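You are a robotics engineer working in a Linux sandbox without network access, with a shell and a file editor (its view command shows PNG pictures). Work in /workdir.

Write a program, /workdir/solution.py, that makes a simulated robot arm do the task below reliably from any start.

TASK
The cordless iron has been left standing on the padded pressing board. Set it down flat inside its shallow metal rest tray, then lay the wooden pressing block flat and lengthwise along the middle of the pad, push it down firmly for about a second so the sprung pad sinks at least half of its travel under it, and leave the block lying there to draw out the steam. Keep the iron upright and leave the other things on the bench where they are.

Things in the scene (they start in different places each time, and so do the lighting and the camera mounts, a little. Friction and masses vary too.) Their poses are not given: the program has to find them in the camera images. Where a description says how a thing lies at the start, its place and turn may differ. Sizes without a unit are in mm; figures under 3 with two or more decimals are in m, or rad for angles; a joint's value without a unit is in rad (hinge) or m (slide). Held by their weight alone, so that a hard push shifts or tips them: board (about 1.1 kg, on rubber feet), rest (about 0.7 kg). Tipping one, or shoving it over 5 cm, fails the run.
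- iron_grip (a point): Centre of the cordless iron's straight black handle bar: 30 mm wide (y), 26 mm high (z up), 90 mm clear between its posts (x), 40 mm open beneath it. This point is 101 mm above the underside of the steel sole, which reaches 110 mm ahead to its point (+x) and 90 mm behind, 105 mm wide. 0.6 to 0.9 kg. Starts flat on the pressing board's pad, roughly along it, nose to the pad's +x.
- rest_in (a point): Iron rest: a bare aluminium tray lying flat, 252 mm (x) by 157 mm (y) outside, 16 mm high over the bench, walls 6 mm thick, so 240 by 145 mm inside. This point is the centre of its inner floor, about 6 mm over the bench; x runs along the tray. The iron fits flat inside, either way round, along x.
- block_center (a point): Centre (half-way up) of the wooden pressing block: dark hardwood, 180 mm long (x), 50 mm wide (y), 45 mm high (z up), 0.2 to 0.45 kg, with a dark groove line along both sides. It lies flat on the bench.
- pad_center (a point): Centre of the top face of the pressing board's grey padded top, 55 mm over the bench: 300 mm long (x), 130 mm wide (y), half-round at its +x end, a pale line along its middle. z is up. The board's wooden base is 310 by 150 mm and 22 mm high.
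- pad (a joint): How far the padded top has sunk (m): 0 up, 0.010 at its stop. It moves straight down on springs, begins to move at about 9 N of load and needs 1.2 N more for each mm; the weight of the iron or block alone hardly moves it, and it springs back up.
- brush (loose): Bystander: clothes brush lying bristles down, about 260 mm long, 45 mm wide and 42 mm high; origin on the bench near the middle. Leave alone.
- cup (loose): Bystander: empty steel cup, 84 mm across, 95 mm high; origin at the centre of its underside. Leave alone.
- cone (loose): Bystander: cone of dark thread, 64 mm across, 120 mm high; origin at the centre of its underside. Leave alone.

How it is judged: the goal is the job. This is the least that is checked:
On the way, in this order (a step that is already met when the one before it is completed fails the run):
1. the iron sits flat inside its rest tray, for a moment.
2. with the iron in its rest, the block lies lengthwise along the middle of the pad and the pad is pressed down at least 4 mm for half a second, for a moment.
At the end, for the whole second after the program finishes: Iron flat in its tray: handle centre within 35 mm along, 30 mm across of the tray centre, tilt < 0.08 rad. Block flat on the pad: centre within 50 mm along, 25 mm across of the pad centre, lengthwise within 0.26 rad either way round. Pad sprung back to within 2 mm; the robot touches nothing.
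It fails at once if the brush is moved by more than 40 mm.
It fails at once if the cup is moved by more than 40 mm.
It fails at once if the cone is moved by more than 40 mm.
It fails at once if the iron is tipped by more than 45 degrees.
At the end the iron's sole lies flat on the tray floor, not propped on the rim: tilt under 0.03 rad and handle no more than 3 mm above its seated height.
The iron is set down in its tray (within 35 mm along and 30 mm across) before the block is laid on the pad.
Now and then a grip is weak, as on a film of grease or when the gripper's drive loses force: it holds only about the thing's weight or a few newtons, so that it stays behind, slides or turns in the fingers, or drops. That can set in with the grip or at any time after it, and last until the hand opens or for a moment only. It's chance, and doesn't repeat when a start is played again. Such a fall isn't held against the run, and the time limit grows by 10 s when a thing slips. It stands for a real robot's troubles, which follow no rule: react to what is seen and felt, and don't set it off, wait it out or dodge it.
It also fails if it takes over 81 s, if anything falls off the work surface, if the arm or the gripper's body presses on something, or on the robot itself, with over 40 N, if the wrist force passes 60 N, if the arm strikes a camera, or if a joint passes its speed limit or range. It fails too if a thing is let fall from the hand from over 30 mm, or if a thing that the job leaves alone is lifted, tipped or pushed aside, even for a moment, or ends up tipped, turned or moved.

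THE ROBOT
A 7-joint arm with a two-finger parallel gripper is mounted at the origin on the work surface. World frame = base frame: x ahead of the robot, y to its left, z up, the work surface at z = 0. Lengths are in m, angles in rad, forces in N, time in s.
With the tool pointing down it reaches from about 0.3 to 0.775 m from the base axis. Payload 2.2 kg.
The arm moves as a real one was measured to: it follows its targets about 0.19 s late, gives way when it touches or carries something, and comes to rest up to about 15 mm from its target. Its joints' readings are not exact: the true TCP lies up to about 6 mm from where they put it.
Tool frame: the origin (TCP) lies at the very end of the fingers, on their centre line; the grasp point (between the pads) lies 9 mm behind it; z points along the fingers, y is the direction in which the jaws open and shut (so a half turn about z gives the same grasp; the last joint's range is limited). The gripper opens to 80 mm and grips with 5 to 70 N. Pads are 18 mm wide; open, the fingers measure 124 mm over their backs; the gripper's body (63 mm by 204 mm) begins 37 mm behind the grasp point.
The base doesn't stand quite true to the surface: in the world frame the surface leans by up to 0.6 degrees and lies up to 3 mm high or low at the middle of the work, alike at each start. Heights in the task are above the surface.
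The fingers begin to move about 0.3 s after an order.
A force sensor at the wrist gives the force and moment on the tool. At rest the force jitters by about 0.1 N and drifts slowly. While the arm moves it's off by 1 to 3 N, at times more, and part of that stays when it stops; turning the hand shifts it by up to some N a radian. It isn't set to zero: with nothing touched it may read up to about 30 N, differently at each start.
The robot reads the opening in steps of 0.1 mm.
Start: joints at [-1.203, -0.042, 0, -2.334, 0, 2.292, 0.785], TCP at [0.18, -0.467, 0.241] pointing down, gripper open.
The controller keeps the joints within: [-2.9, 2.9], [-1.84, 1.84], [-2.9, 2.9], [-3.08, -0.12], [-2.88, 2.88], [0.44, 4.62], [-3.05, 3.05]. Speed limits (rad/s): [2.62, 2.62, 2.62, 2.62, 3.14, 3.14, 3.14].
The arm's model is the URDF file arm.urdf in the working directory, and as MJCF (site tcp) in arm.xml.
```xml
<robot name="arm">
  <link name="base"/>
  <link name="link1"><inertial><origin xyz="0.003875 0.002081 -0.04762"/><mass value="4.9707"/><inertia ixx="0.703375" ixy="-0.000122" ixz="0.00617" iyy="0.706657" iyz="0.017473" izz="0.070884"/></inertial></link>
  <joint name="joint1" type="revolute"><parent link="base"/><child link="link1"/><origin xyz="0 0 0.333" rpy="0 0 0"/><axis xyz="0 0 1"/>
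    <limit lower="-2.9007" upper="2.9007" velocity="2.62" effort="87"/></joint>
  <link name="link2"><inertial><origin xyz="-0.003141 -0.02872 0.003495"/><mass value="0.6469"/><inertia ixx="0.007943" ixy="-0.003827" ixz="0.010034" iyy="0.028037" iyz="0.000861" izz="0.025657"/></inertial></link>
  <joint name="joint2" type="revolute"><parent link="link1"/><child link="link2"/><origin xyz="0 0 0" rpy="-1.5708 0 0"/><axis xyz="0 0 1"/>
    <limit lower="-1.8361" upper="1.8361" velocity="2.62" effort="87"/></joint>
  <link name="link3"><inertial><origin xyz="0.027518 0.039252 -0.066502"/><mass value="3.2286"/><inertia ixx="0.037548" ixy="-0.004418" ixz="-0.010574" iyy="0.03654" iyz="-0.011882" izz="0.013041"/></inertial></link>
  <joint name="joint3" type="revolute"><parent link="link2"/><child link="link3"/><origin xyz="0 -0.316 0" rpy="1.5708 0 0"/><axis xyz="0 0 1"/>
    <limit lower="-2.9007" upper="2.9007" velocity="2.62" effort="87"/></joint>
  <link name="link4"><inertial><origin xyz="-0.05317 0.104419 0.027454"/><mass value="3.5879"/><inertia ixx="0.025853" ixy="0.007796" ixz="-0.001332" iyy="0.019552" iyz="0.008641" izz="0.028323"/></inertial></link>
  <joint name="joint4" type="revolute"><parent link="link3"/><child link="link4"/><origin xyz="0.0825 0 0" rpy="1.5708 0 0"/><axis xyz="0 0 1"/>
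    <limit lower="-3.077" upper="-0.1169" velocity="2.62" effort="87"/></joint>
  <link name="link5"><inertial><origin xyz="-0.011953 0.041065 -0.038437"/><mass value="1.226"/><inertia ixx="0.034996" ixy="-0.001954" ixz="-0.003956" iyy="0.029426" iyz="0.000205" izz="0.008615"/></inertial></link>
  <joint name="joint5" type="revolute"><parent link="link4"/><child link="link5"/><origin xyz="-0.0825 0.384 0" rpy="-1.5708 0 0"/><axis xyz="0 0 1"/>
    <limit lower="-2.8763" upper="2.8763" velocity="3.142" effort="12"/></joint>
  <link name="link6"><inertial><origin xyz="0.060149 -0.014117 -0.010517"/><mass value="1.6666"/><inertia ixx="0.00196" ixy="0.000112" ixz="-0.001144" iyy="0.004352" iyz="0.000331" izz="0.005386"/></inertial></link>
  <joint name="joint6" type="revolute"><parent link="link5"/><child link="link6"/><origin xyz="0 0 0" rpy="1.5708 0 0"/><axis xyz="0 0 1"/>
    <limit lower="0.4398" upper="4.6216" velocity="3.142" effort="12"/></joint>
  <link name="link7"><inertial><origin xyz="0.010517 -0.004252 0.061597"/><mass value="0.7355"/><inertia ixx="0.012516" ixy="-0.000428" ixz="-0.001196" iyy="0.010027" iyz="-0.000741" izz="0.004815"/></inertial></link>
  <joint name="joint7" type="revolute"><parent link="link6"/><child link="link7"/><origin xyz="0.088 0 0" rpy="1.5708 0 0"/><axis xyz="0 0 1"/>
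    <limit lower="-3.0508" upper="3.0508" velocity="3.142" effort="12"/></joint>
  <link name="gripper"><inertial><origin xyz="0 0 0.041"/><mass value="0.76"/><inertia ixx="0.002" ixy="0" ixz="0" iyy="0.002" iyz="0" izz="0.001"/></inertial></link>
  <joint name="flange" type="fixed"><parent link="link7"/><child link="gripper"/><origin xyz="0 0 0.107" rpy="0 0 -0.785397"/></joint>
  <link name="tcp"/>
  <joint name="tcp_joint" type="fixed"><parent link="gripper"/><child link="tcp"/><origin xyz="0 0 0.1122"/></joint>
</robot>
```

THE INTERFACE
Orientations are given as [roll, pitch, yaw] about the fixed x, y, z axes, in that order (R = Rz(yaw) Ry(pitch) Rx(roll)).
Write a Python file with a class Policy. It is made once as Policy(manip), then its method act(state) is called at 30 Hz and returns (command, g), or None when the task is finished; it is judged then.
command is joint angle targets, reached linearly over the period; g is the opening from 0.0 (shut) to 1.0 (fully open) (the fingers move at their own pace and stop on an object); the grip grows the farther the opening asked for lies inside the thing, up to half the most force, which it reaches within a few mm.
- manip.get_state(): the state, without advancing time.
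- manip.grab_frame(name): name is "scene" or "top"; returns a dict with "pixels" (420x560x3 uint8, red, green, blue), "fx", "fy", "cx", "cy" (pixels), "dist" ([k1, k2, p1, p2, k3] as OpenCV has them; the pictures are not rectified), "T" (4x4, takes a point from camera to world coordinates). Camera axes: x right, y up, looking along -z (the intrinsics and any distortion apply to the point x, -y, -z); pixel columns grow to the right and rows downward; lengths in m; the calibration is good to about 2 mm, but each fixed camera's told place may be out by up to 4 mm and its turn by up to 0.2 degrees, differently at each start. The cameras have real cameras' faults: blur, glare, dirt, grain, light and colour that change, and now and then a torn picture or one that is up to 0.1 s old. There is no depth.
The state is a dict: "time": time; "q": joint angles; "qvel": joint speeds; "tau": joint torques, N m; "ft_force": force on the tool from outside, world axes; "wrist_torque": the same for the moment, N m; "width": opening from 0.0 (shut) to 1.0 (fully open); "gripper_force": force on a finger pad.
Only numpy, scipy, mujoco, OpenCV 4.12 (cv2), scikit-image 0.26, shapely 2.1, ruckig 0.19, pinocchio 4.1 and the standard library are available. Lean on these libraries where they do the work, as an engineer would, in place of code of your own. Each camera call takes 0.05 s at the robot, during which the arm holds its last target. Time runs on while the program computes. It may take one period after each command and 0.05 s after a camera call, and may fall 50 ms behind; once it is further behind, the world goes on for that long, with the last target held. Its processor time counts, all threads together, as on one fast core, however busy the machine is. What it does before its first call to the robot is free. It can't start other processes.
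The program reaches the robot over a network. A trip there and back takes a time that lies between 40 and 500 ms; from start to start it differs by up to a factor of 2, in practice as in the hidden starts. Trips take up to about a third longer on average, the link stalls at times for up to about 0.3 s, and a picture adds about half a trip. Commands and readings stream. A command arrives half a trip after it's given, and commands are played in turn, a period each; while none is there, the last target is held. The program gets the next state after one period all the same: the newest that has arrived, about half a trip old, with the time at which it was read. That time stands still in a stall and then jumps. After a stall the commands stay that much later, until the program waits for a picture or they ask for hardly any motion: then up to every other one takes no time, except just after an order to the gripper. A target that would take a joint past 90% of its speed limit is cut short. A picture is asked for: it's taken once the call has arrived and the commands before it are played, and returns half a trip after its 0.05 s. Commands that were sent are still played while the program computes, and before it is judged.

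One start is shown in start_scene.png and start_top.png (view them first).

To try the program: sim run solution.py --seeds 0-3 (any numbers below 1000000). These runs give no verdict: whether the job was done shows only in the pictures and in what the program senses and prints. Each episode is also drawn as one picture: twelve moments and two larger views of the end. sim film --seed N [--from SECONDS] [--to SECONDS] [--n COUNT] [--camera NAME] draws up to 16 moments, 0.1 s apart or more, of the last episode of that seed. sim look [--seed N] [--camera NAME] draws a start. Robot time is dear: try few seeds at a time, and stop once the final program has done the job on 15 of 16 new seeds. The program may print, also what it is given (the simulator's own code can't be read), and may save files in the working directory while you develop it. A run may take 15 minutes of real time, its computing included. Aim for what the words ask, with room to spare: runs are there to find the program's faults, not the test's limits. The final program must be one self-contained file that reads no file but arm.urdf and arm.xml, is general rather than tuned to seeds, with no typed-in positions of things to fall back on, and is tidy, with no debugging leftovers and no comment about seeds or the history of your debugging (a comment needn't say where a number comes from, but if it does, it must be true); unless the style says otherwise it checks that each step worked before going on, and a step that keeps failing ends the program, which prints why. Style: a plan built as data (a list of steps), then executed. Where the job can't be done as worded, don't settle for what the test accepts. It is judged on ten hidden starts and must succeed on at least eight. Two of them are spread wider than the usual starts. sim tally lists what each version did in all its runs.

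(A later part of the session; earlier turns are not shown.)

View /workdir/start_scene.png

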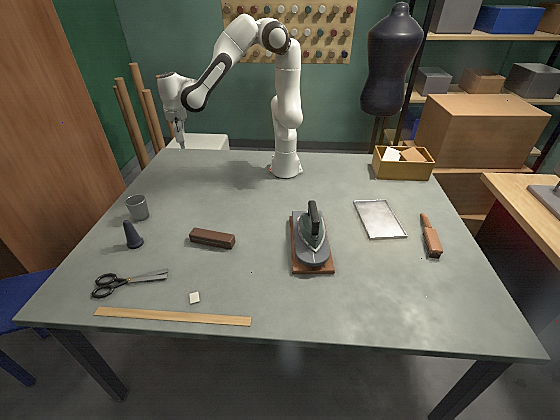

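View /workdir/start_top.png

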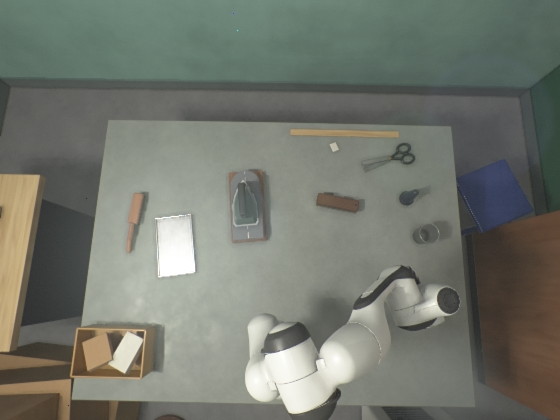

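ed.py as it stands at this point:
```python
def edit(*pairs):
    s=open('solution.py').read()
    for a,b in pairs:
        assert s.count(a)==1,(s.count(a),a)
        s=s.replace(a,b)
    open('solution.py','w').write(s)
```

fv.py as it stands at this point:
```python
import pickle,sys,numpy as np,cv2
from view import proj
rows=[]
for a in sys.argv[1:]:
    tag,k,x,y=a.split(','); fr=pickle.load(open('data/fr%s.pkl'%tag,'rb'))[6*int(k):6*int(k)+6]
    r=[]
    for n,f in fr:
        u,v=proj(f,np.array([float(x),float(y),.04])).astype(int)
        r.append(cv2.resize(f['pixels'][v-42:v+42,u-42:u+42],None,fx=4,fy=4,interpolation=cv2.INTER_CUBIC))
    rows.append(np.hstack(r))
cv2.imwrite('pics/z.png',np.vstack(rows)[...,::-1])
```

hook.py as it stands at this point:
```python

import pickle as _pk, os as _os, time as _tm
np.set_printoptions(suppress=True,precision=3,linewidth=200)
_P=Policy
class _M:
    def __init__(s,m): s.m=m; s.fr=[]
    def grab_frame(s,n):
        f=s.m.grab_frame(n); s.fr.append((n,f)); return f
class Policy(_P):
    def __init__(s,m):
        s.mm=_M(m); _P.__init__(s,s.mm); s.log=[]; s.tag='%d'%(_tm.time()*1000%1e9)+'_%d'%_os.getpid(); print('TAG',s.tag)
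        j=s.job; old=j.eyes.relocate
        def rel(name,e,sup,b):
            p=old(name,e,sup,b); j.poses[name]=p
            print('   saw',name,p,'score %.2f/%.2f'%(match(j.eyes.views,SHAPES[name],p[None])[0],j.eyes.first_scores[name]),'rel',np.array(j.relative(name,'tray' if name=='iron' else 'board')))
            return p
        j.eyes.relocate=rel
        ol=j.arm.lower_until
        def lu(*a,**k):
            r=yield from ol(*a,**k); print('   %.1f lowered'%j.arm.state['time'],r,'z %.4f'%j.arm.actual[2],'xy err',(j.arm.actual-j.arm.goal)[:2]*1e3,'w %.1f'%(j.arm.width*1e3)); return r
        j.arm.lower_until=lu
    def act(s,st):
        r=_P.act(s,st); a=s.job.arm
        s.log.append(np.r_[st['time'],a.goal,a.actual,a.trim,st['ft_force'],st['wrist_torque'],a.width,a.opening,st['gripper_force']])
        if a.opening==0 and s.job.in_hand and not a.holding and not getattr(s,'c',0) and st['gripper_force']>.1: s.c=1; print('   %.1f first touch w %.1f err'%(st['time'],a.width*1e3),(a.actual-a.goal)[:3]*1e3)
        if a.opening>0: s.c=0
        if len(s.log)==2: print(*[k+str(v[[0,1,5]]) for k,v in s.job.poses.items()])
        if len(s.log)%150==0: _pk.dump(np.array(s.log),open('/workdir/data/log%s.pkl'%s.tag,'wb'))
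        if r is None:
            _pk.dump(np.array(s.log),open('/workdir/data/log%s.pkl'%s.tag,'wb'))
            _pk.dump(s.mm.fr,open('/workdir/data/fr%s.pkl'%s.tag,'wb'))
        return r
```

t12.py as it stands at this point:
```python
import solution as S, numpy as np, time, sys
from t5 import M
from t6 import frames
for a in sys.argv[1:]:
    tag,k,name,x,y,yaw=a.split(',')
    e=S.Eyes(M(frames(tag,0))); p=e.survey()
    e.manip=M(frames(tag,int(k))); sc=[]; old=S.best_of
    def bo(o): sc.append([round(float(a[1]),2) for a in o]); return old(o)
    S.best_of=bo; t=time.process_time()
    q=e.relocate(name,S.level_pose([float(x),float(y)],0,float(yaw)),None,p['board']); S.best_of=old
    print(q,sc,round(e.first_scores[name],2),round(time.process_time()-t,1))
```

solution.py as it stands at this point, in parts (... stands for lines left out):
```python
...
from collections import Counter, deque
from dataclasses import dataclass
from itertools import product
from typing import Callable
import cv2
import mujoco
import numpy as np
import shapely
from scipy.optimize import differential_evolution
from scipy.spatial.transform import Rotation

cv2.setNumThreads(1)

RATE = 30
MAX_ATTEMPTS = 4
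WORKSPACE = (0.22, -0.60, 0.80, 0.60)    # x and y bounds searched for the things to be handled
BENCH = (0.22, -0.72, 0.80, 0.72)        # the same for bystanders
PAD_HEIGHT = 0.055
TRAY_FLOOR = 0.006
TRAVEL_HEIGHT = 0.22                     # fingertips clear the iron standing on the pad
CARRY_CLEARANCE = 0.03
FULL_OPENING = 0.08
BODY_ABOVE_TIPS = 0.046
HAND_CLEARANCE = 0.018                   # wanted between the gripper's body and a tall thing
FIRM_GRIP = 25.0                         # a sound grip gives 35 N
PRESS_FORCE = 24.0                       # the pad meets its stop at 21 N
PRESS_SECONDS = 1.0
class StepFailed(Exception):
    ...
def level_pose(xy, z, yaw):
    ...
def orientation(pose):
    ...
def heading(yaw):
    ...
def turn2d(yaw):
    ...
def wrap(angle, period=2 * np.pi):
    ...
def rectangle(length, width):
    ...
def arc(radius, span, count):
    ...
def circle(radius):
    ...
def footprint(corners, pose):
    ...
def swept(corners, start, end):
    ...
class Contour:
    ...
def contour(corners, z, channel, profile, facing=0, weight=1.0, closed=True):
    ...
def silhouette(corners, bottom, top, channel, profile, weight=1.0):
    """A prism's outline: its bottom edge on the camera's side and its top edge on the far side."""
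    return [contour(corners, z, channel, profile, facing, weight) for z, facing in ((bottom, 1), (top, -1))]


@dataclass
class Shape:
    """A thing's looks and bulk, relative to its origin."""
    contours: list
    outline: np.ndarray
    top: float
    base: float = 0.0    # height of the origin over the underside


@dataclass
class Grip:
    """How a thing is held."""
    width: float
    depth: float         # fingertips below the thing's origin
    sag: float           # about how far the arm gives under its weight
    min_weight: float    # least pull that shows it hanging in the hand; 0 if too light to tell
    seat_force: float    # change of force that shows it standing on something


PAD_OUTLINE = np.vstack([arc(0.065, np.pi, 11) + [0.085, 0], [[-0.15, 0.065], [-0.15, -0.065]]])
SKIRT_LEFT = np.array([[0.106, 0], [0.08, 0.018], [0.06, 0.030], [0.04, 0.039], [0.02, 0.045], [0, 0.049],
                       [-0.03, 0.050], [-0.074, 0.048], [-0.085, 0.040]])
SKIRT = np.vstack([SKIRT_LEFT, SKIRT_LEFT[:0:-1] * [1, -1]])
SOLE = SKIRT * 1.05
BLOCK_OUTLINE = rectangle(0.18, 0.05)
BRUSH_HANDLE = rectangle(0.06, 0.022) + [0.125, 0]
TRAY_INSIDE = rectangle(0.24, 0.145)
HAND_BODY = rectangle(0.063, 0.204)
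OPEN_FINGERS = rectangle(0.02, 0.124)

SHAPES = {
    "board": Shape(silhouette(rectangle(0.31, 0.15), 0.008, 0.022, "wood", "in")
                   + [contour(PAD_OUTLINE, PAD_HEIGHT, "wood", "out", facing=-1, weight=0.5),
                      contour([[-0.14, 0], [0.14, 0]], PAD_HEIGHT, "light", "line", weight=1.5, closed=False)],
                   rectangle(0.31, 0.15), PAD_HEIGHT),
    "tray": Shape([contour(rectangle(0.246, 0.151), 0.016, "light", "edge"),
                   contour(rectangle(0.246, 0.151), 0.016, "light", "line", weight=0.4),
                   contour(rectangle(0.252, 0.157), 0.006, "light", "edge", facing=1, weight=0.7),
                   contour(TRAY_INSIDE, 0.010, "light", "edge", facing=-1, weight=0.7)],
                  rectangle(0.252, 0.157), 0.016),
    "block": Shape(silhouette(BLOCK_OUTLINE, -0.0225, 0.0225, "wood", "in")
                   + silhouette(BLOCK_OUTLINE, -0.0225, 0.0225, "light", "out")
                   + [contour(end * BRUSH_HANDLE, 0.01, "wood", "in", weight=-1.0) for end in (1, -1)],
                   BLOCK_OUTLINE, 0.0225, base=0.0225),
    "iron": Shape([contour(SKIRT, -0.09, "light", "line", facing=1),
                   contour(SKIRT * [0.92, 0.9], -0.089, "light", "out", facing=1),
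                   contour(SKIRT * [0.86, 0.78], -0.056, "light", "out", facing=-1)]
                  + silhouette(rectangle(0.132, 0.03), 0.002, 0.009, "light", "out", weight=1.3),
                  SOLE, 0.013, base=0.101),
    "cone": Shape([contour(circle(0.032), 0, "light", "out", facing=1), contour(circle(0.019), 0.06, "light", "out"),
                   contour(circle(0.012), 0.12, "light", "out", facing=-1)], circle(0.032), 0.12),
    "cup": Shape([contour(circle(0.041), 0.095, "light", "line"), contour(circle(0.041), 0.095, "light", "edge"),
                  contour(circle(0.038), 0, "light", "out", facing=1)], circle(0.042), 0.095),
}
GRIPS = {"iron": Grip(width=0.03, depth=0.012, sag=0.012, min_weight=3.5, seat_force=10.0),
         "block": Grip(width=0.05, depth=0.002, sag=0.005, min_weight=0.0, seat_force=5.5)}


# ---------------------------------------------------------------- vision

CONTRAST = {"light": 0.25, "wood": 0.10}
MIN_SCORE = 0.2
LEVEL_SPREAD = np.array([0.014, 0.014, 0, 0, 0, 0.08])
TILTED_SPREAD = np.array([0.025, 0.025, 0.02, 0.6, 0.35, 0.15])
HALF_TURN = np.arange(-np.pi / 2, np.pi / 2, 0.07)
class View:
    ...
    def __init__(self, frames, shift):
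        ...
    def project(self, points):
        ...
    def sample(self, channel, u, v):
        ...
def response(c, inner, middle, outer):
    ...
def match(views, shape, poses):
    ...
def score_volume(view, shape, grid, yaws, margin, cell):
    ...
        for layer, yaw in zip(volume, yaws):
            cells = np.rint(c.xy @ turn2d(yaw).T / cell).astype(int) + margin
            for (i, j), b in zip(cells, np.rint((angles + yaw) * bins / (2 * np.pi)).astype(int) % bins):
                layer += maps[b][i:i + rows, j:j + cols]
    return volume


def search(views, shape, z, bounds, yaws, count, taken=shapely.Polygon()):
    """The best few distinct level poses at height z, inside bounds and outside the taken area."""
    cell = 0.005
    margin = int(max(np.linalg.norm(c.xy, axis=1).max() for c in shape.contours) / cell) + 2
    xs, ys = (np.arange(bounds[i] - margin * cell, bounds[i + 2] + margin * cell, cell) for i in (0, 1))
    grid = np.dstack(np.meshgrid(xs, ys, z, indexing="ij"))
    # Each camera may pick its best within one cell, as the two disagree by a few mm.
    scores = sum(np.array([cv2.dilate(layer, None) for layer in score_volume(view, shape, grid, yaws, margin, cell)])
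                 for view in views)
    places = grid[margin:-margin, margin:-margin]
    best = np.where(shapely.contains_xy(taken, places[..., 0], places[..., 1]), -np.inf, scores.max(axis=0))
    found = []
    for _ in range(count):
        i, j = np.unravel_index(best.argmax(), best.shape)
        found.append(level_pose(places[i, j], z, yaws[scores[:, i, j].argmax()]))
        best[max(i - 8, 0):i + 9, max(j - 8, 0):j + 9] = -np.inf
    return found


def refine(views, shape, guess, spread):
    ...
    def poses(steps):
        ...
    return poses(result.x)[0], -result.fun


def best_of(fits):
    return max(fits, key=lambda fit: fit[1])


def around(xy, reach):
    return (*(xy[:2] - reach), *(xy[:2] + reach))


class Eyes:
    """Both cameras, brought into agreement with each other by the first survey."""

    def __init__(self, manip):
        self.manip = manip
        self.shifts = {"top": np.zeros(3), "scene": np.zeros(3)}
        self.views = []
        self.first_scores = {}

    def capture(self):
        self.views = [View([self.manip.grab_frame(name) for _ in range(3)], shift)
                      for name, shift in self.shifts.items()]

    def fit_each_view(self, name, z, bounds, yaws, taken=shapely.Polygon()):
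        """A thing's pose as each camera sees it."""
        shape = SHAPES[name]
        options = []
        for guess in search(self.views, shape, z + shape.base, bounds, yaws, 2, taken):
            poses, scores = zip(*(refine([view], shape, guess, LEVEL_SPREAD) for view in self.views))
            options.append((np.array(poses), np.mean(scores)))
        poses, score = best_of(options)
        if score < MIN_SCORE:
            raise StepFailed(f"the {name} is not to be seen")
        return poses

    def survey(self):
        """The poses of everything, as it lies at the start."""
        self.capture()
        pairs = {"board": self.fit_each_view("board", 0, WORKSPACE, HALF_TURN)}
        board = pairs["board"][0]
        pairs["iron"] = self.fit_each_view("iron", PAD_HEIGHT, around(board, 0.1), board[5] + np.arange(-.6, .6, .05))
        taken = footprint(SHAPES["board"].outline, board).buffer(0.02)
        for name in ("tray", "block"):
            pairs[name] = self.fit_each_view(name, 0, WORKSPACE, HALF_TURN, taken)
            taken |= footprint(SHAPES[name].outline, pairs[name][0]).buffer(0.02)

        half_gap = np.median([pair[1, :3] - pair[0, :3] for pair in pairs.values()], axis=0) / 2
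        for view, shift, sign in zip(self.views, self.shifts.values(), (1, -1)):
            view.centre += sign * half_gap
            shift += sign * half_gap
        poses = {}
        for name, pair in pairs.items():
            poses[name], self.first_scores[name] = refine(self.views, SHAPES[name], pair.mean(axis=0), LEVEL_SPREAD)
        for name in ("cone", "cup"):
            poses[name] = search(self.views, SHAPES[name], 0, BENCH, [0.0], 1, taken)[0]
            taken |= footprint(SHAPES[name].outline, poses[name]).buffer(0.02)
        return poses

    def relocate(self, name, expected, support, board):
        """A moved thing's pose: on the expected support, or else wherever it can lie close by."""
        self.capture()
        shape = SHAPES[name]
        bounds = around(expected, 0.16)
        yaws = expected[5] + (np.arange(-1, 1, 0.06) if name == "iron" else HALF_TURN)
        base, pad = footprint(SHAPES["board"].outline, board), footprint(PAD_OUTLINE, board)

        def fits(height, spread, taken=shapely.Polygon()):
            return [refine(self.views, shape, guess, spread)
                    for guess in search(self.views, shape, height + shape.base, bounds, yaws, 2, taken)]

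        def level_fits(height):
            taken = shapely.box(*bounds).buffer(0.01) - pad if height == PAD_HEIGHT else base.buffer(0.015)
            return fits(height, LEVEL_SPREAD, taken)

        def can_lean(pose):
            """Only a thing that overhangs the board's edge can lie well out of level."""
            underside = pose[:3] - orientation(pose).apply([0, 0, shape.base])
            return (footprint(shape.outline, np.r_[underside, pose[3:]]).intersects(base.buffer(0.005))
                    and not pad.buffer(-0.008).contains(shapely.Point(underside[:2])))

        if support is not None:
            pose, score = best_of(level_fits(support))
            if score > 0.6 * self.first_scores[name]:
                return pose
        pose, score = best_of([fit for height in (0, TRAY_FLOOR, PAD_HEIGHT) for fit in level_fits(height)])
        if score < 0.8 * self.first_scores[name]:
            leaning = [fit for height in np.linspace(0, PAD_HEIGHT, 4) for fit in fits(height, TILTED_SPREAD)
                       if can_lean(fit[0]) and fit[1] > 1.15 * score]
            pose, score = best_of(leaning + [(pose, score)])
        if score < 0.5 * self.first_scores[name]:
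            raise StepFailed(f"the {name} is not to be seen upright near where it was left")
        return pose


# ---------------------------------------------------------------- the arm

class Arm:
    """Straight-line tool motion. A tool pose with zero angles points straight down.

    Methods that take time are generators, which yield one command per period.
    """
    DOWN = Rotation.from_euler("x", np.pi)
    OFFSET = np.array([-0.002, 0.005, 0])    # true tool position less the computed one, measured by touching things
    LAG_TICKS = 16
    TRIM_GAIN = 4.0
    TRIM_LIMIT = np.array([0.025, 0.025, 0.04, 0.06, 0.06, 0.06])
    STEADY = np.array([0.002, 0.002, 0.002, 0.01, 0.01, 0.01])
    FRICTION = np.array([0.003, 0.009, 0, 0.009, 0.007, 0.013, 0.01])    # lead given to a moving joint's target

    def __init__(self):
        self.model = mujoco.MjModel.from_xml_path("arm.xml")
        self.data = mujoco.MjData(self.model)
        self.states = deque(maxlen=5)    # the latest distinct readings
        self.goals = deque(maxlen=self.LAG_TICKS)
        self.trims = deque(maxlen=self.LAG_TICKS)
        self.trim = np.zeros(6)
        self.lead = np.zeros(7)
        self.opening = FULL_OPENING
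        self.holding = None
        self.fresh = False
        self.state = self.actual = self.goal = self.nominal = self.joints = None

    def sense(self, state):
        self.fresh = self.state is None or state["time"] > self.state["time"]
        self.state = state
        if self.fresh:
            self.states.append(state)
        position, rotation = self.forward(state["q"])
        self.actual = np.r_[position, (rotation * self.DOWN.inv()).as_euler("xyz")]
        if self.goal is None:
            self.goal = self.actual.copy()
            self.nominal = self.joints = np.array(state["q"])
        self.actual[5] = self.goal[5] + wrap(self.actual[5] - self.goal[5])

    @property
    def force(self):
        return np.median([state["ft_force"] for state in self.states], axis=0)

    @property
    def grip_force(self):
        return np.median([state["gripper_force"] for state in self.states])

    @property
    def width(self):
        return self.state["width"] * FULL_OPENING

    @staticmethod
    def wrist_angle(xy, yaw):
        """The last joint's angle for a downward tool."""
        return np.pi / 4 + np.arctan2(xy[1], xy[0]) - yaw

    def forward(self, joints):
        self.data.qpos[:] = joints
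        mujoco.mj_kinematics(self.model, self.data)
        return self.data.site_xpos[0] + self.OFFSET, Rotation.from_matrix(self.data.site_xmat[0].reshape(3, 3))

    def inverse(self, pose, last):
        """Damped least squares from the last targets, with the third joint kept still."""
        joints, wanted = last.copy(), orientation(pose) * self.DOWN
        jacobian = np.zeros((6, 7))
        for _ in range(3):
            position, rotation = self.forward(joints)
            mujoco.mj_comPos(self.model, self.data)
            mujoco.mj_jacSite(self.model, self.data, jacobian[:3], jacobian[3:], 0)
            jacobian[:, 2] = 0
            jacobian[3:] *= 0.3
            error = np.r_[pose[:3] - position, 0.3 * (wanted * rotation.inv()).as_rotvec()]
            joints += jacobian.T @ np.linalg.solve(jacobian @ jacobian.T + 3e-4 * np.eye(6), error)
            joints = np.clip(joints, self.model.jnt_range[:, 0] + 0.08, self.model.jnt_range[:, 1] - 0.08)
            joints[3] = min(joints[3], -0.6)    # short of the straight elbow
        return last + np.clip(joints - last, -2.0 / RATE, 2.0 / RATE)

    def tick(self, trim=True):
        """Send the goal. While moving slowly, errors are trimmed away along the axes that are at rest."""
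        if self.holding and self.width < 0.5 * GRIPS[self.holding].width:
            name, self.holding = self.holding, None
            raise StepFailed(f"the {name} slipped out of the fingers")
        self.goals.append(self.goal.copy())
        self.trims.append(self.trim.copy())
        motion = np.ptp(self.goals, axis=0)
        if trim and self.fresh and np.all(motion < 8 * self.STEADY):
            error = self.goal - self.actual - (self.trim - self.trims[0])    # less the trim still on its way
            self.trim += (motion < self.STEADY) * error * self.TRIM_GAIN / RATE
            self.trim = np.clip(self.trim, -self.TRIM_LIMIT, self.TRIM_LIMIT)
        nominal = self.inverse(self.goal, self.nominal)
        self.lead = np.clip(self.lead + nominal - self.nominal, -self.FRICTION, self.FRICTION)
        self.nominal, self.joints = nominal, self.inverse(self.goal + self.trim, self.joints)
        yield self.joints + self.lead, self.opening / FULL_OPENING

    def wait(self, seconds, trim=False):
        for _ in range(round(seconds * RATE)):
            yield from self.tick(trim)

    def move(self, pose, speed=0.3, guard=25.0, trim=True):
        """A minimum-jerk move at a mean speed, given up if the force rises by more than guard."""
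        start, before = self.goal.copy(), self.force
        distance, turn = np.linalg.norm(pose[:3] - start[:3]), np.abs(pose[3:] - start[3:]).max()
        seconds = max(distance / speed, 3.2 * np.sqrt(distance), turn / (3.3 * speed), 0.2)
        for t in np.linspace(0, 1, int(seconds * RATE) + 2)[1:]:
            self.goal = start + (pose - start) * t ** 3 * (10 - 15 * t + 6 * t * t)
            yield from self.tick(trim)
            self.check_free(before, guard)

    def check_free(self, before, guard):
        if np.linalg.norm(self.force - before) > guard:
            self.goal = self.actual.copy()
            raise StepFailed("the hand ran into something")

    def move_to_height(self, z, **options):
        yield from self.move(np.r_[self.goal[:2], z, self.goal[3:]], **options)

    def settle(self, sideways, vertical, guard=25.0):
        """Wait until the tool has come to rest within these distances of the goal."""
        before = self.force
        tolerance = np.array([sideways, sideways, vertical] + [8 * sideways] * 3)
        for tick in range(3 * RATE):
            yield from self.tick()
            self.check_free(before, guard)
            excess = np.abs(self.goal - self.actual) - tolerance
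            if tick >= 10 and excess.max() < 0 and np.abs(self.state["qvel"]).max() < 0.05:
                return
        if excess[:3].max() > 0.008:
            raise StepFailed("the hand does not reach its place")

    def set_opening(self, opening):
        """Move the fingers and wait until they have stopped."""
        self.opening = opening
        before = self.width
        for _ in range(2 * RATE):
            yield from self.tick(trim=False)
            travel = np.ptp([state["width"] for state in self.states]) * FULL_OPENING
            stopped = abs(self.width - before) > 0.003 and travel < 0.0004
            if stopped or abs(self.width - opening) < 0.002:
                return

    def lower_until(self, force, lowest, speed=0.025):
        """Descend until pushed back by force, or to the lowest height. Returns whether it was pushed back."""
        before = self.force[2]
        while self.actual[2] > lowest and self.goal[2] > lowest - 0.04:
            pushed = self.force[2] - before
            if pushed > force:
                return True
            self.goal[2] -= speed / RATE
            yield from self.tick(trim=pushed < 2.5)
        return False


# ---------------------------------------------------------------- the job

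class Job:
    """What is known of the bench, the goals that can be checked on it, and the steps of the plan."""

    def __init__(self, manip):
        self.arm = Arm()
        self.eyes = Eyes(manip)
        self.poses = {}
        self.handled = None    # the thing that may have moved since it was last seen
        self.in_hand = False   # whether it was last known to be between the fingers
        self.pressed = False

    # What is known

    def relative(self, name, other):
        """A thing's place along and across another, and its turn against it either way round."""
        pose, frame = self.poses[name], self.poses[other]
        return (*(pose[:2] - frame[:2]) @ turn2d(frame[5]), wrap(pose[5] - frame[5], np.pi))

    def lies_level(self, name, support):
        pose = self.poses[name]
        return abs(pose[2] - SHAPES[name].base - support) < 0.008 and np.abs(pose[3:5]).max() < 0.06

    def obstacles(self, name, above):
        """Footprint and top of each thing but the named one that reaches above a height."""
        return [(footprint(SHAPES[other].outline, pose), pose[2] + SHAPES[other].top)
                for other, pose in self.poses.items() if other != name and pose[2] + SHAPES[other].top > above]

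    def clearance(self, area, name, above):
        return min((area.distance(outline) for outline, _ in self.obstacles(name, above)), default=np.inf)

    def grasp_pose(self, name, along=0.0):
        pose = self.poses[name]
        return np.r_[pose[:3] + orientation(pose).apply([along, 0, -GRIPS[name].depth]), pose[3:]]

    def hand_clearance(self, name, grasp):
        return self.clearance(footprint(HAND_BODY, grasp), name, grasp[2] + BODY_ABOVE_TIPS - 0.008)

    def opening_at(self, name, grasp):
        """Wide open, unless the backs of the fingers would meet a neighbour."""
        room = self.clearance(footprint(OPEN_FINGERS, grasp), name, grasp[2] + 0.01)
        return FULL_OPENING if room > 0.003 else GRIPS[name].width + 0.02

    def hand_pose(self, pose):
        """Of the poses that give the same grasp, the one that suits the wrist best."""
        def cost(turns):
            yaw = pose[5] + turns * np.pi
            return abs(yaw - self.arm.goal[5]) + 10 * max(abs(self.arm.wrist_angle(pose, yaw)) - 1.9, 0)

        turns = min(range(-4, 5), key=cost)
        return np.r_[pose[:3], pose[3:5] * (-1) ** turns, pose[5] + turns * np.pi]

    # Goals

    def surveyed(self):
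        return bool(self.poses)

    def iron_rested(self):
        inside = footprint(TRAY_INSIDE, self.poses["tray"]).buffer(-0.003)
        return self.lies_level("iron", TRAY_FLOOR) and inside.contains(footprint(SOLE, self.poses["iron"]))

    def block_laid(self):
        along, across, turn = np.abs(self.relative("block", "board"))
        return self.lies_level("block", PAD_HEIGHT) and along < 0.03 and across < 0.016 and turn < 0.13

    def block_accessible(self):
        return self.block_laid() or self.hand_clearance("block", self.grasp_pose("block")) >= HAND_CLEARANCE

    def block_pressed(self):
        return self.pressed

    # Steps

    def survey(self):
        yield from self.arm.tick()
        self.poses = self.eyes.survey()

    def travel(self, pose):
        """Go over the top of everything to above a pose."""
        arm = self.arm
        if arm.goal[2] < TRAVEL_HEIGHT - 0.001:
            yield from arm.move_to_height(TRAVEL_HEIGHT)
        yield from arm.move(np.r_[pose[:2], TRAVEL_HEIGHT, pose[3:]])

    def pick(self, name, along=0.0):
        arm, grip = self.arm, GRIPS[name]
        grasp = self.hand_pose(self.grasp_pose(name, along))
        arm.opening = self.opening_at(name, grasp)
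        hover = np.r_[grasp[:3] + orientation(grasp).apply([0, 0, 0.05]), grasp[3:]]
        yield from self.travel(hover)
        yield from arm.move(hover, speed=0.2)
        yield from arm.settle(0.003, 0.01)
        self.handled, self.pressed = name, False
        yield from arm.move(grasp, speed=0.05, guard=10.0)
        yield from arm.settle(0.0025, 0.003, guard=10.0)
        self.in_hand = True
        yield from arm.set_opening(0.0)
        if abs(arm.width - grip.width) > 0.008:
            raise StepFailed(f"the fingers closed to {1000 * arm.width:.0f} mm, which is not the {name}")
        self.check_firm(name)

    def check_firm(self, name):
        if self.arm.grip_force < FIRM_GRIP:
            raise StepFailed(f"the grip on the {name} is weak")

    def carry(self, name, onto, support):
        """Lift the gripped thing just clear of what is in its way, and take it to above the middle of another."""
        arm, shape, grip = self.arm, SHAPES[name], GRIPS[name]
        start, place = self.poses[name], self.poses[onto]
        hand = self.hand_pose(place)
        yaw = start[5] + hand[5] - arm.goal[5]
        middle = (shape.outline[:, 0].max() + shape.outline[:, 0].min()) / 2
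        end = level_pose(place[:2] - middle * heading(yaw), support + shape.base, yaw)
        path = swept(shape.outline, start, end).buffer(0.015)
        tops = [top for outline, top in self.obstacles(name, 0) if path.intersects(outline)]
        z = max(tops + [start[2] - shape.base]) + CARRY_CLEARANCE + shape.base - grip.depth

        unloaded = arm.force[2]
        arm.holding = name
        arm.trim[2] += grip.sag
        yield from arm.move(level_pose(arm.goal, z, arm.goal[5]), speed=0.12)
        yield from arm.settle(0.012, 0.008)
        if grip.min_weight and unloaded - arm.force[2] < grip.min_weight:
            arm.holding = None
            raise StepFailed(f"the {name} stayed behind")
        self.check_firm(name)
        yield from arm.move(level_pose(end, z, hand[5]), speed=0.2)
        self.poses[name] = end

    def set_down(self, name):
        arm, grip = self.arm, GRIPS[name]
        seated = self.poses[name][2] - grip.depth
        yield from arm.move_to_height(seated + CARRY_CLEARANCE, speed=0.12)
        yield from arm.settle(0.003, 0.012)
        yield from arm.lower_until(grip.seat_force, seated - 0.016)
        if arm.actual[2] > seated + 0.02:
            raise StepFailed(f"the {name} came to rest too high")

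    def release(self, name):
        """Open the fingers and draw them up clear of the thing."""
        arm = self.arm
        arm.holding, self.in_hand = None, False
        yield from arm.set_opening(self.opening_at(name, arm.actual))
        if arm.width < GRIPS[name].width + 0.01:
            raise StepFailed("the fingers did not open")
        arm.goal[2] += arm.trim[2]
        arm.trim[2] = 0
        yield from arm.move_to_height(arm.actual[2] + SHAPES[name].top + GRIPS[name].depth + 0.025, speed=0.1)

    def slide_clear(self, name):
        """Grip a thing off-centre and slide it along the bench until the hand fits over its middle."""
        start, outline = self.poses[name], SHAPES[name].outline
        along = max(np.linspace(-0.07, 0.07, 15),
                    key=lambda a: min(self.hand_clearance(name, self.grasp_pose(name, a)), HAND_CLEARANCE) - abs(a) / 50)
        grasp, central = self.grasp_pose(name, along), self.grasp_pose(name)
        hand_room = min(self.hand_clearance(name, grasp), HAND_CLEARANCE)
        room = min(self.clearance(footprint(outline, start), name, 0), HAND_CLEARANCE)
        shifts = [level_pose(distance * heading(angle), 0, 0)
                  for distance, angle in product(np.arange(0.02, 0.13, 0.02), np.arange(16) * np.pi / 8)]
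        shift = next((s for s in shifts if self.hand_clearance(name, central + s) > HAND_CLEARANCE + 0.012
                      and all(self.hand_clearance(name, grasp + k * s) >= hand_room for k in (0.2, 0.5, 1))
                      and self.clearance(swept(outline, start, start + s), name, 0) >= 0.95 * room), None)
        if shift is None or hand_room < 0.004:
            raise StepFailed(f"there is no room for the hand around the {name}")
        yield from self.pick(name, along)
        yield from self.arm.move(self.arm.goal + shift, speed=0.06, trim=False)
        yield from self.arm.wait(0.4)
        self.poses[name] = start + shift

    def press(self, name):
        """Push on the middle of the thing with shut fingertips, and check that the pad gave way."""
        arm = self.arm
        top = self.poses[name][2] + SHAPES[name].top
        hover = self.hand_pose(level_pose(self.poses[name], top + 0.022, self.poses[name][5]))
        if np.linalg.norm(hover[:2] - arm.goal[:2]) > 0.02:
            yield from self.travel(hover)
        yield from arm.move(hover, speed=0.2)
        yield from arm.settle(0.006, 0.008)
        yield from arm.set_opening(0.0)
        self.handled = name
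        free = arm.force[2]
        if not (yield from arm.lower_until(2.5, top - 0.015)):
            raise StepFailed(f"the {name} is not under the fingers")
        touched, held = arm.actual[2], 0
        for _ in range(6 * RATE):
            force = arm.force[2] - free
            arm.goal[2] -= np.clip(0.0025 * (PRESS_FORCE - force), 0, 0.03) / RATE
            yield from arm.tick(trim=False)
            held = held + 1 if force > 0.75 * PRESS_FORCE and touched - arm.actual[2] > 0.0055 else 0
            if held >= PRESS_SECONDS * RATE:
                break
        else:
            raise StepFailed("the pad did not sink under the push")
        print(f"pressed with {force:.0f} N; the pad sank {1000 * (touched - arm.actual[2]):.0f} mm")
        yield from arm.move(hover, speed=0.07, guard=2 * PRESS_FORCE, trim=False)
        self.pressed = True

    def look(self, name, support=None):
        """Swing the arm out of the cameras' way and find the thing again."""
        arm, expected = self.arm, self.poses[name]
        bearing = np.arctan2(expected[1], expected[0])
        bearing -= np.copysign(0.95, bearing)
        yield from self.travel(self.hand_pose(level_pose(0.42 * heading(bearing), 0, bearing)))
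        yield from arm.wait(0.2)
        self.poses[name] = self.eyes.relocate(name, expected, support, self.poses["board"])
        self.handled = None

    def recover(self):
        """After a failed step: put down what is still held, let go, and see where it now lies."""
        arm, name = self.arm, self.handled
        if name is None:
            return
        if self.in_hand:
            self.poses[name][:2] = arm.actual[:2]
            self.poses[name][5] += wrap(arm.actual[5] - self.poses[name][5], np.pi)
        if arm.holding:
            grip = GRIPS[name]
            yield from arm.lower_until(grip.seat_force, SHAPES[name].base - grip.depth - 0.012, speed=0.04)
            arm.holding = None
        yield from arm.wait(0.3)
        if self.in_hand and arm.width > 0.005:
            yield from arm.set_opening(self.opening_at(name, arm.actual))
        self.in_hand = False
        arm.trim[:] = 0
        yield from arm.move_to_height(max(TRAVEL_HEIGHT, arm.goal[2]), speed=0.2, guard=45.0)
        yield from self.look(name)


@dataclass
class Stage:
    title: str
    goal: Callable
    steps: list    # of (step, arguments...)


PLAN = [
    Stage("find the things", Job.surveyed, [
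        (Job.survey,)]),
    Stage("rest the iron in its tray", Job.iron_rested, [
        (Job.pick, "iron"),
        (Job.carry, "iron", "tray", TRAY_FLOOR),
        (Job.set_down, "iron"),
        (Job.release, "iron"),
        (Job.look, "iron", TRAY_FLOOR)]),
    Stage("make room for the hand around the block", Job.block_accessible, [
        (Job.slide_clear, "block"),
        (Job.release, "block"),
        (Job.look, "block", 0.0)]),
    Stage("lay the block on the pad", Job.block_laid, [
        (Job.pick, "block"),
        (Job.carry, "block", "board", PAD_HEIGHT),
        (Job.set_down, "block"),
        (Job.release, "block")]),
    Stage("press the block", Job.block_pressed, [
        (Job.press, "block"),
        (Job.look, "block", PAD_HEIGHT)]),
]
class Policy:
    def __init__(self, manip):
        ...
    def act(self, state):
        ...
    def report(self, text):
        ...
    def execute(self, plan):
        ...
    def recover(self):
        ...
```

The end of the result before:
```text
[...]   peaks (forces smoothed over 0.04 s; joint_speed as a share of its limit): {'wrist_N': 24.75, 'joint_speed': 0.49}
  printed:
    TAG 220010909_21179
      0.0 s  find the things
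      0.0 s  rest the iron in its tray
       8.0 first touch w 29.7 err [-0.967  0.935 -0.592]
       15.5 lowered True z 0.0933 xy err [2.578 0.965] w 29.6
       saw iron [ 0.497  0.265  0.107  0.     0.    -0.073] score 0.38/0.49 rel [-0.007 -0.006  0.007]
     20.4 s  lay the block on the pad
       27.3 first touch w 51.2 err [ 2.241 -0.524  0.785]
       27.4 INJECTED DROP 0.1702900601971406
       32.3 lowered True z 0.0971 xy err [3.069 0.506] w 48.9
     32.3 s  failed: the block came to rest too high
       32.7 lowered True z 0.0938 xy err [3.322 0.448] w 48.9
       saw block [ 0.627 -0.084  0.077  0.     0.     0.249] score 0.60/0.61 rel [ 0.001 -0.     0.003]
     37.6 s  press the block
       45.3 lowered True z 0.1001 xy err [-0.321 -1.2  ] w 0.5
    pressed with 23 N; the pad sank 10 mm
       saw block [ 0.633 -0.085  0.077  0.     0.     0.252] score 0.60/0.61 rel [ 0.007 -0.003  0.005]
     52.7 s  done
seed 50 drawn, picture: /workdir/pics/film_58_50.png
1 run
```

```bash
cd /workdir; python3 - <<'E'
from ed import edit
edit(('def relocate(self, name, expected, support, board):','def relocate(self, name, poses, support):'),
('''        shape = SHAPES[name]
        bounds = around(expected, 0.16)
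''','''        shape, expected = SHAPES[name], poses[name]
        bounds = around(expected, 0.26)
'''),
('''        base, pad = footprint(SHAPES["board"].outline, board), footprint(PAD_OUTLINE, board)
''','''        base, pad = footprint(SHAPES["board"].outline, poses["board"]), footprint(PAD_OUTLINE, poses["board"])
        tray, window = footprint(SHAPES["tray"].outline, poses["tray"]), shapely.box(*bounds)
        surfaces = {0.0: window - base.buffer(0.015) - tray, TRAY_FLOOR: window & tray, PAD_HEIGHT: window & pad}
'''),
('''        def fits(height, spread, taken=shapely.Polygon()):
            return [refine(self.views, shape, guess, spread)
                    for guess in search(self.views, shape, height + shape.base, bounds, yaws, 2, taken)]

        def level_fits(height):
            taken = shapely.box(*bounds).buffer(0.01) - pad if height == PAD_HEIGHT else base.buffer(0.015)
            return fits(height, LEVEL_SPREAD, taken)
''','''        def fits(height, area, spread=LEVEL_SPREAD):
            guesses = [] if area.is_empty else search(self.views, shape, height + shape.base, area, yaws, 2)
            return [refine(self.views, shape, guess, spread) for guess in guesses]
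'''),
('''best_of(level_fits(support))''','''best_of(fits(support, surfaces[support]))'''),
('''for height in (0, TRAY_FLOOR, PAD_HEIGHT) for fit in level_fits(height)])''','''for height, area in surfaces.items() for fit in fits(height, area)])'''),
('''            leaning = [fit for height in np.linspace(0, PAD_HEIGHT, 4) for fit in fits(height, TILTED_SPREAD)
''','''            edge = window & base.buffer(0.08) - pad.buffer(-0.008)
            leaning = [fit for height in np.linspace(0, PAD_HEIGHT, 3) for fit in fits(height, edge, TILTED_SPREAD)
'''),
('''        bounds = around(expected, 0.26)
''',''),('shapely.box(*bounds)\n','around(expected, 0.26)\n'),
('''    return (*(xy[:2] - reach), *(xy[:2] + reach))''','''    return shapely.box(*(pose[:2] - reach), *(pose[:2] + reach))'''),('def around(xy,','def around(pose,'),
('''def search(views, shape, z, bounds, yaws, count, taken=shapely.Polygon()):
    """The best few distinct level poses at height z, inside bounds and outside the taken area."""
    cell = 0.005
''','''def search(views, shape, z, area, yaws, count):
    """The best few distinct level poses at height z with the origin inside an area."""
    cell, bounds = 0.005, area.bounds
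'''),
('bounds[i + 2] + margin * cell, cell)','bounds[i + 2] + (margin + 1) * cell, cell)'),
('np.where(shapely.contains_xy(taken, places[..., 0], places[..., 1]), -np.inf, scores.max(axis=0))','np.where(shapely.contains_xy(area, places[..., 0], places[..., 1]), scores.max(axis=0), -np.inf)'),
('''def fit_each_view(self, name, z, bounds, yaws, taken=shapely.Polygon()):''','def fit_each_view(self, name, z, area, yaws):'),
('z + shape.base, bounds, yaws, 2, taken):','z + shape.base, area, yaws, 2):'),
('WORKSPACE, HALF_TURN, taken)','WORKSPACE - taken, HALF_TURN)'),
('0, BENCH, [0.0], 1, taken)','0, BENCH - taken, [0.0], 1)'),
('''WORKSPACE = (0.22, -0.60, 0.80, 0.60)    # x and y bounds searched for the things to be handled
BENCH = (0.22, -0.72, 0.80, 0.72)        # the same for bystanders
''','''WORKSPACE = shapely.box(0.22, -0.60, 0.80, 0.60)    # searched for the things to be handled
BENCH = shapely.box(0.22, -0.72, 0.80, 0.72)        # searched for bystanders
'''),
('''    return max(fits, key=lambda fit: fit[1])''','''    return max(fits, key=lambda fit: fit[1], default=(None, -np.inf))'''),
('''        arm, expected = self.arm, self.poses[name]
        bearing = np.arctan2(expected[1], expected[0])
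''','''        arm = self.arm
        bearing = np.arctan2(self.poses[name][1], self.poses[name][0])
'''),
('relocate(name, expected, support, self.poses["board"])','relocate(name, self.poses, support)'),
('''    def block_pressed(self):''','''    def block_gripped(self):
        return self.in_hand or self.block_laid()

    def block_not_on_side(self):
        return not (self.in_hand and self.arm.width < (BLOCK_WIDTH + BLOCK_HEIGHT) / 2)

    def block_pressed(self):'''),
('BLOCK_OUTLINE = rectangle(0.18, 0.05)','BLOCK_WIDTH, BLOCK_HEIGHT = 0.05, 0.045\nBLOCK_OUTLINE = rectangle(0.18, BLOCK_WIDTH)'),
('Grip(width=0.05,','Grip(width=BLOCK_WIDTH,'),
('''    def press(self''','''    def tip_flat(self, name):
        """Stand a block held on its side on one long edge, past its balance, and let it fall flat on the pad."""
        arm, grip = self.arm, GRIPS[name]
        across = heading(arm.goal[5] + np.pi / 2)
        side = -np.sign(across @ (self.poses["tray"] - self.poses["board"])[:2])
        lean = np.arctan2(BLOCK_HEIGHT, BLOCK_WIDTH) + 0.16
        over_edge = BLOCK_HEIGHT / 2 * np.sin(lean) + (SHAPES[name].base - grip.depth) * np.cos(lean)
        pose = np.r_[arm.goal[:2] - 0.012 * side * across, PAD_HEIGHT + over_edge + 0.022, -side * lean, 0, arm.goal[5]]
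        yield from arm.move(pose, speed=0.2)
        yield from arm.settle(0.004, 0.008)
        yield from arm.lower_until(3.0, PAD_HEIGHT + over_edge - 0.008)
        arm.holding, self.in_hand = None, False
        yield from arm.set_opening(arm.width + 0.01)
        yield from arm.move(np.r_[arm.actual[:3] + orientation(pose).apply([0, 0, 0.06]), pose[3:]], speed=0.06)

    def press(self'''),
('''    Stage("lay the block on the pad", Job.block_laid, [
        (Job.pick, "block"),
''','''    Stage("grip the block", Job.block_gripped, [
        (Job.pick, "block")]),
    Stage("turn the block flat", Job.block_not_on_side, [
        (Job.carry, "block", "board", PAD_HEIGHT),
        (Job.tip_flat, "block"),
        (Job.look, "block", PAD_HEIGHT)]),
    Stage("lay the block on the pad", Job.block_laid, [
'''),
('across < 0.016','across < 0.018'),
)
h=open('hook.py').read()
h=h.replace('def rel(name,e,sup,b)','def rel(name,e,sup)').replace('old(name,e,sup,b)','old(name,e,sup)')
open('hook.py','w').write(h)
s=open('t12.py').read()
s=s.replace("q=e.relocate(name,S.level_pose([float(x),float(y)],0,float(yaw)),None,p['board'])","q=e.relocate(name,{**p,name:S.level_pose([float(x),float(y)],0,float(yaw))},None)")
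open('t12.py','w').write(s)
E
OMP_NUM_THREADS=1 python3 t12.py 219203934_31446,3,block,.51,0,0 219203792_31451,3,block,.57,-.04,0 219203891_31449,4,block,.54,0,0 219203934_31446,2,iron,.53,-.36,-.3 219932051_19002,2,block,.57,.08,0 219822774_17215,2,block,.6,.1,0 219523341_8468,1,iron,.65,.1,.2 2>&1 | grep -v '^ '
python3 fv.py 219932051_19002,2,.56,0 219822774_17215,2,.56,.2 219822774_17215,3,.65,.1
cat > side.py <<'E'

def _onto_side(self,name):
    global BLOCK_WIDTH,BLOCK_HEIGHT
    BLOCK_WIDTH,BLOCK_HEIGHT=.045,.05
    yield from self.tip_flat(name)
    BLOCK_WIDTH,BLOCK_HEIGHT=.05,.045
    self.sided=True
    yield from self.look(name,PAD_HEIGHT)
    yield from self.pick(name)
PLAN.insert(3,Stage('DEV side',lambda j:hasattr(j,'sided'),[(Job.pick,'block'),(Job.carry,'block','board',PAD_HEIGHT),(_onto_side,'block')]))
E
cat solution.py hook.py side.py > dev.py; sim run dev.py --seeds 51-52
```

View /workdir/pics/z.png

```text
[ 0.513  0.001  0.077  0.     0.    -0.161] [[0.19, 0.18, 0.05, 0.03, 0.38, 0.21], [0.38]] 0.55 3.4
[ 0.566 -0.034  0.077  0.     0.     0.09 ] [[0.24, 0.26, 0.05, 0.07, 0.41, 0.33], [0.41]] 0.61 3.1
[0.537 0.008 0.077 0.    0.    0.102] [[0.3, 0.28, 0.05, 0.04, 0.44, 0.22], [0.44]] 0.57 3.0
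[ 0.529 -0.358  0.107  0.     0.    -0.322] [[0.14, 0.13, 0.39, 0.13, 0.1, 0.1]] 0.46 0.8
[ 0.551 -0.086  0.022  0.     0.     0.104] [[0.62, 0.39, 0.18, 0.16, 0.2, 0.22]] 0.59 1.0
[0.529 0.252 0.022 0.    0.    0.089] [[0.43, 0.43, 0.26, 0.22]] 0.46 0.7
Traceback (most recent call last):
solution.StepFailed: the iron is not to be seen upright near where it was left
seed 51: ran (72.63 s, 1.73 s of it while the program computed)
  peaks (forces smoothed over 0.04 s; joint_speed as a share of its limit): {'wrist_N': 24.9, 'joint_speed': 0.63}
  printed:
    TAG 220182240_22983
      0.0 s  find the things
      0.0 s  rest the iron in its tray
    board[ 0.479  0.044 -0.141] iron[ 0.493  0.038 -0.103] tray[0.529 0.463 0.236] block[ 0.568 -0.31   0.049] cone[ 0.575 -0.58   0.   ] cup[ 0.445 -0.6    0.   ]
       8.2 first touch w 29.6 err [-1.229  0.846 -1.038]
       15.3 lowered True z 0.0947 xy err [ 0.01  -0.152] w 29.6
       saw iron [0.518 0.457 0.107 0.    0.    0.218] score 0.37/0.43 rel [-0.012 -0.003 -0.018]
     20.5 s  DEV side
       28.3 first touch w 49.5 err [ 2.231 -0.966  0.414]
       35.1 lowered True z 0.0845 xy err [ 0.737 -0.867] w 49.5
       saw block [ 0.479  0.037  0.077  0.     0.    -0.164] score 0.42/0.54 rel [ 0.001 -0.007 -0.023]
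       47.0 first touch w 47.8 err [0.466 1.18  2.4  ]
     47.2 s  turn the block flat
       51.8 lowered True z 0.0845 xy err [0.645 0.069] w 44.5
       saw block [ 0.483  0.037  0.077  0.     0.    -0.156] score 0.43/0.54 rel [ 0.005 -0.007 -0.015]
     56.7 s  press the block
       63.6 lowered True z 0.0983 xy err [-0.658  0.775] w 0.5
    pressed with 23 N; the pad sank 10 mm
       saw block [ 0.491  0.038  0.077  0.     0.    -0.129] score 0.43/0.54 rel [ 0.013 -0.005  0.012]
     70.4 s  done
seed 52: ran (74.29 s, 1.64 s of it while the program computed)
  peaks (forces smoothed over 0.04 s; joint_speed as a share of its limit): {'wrist_N': 26.46, 'joint_speed': 0.55}
  printed:
    TAG 220182240_22984
      0.0 s  find the things
      0.0 s  rest the iron in its tray
    board[ 0.618  0.024 -0.245] iron[ 0.611  0.033 -0.324] tray[ 0.389  0.279 -0.024] block[ 0.564 -0.365 -0.673] cone[ 0.605 -0.535  0.   ] cup[ 0.465 -0.58   0.   ]
       8.2 first touch w 29.6 err [-0.995  0.559 -0.529]
       15.5 lowered True z 0.0919 xy err [2.445 1.678] w 29.6
       saw iron [ 0.382  0.274  0.107  0.     0.    -0.013] score 0.45/0.47 rel [-0.007 -0.005  0.01 ]
     20.3 s  DEV side
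       27.5 first touch w 60.3 err [ 2.49  -1.261  1.299]
       34.5 lowered True z 0.0860 xy err [-0.394 -0.955] w 49.5
       saw block [ 0.616  0.022  0.077  0.     0.    -0.246] score 0.43/0.54 rel [-0.001 -0.002 -0.002]
       47.6 first touch w 47.0 err [-1.071 -0.009  2.373]
     47.7 s  turn the block flat
       52.5 lowered True z 0.0847 xy err [ 0.041 -0.144] w 44.5
       saw block [ 0.622  0.02   0.077  0.     0.    -0.257] score 0.47/0.54 rel [ 0.004 -0.002 -0.012]
     57.7 s  press the block
       64.7 lowered True z 0.0999 xy err [-0.68   0.588] w 0.5
    pressed with 25 N; the pad sank 10 mm
       saw block [ 0.629  0.02   0.077  0.     0.    -0.256] score 0.45/0.54 rel [ 0.012 -0.    -0.011]
     72.1 s  done
seed 51 drawn, picture: /workdir/pics/film_60_51.png
seed 52 drawn, picture: /workdir/pics/film_60_52.png
2 run
```

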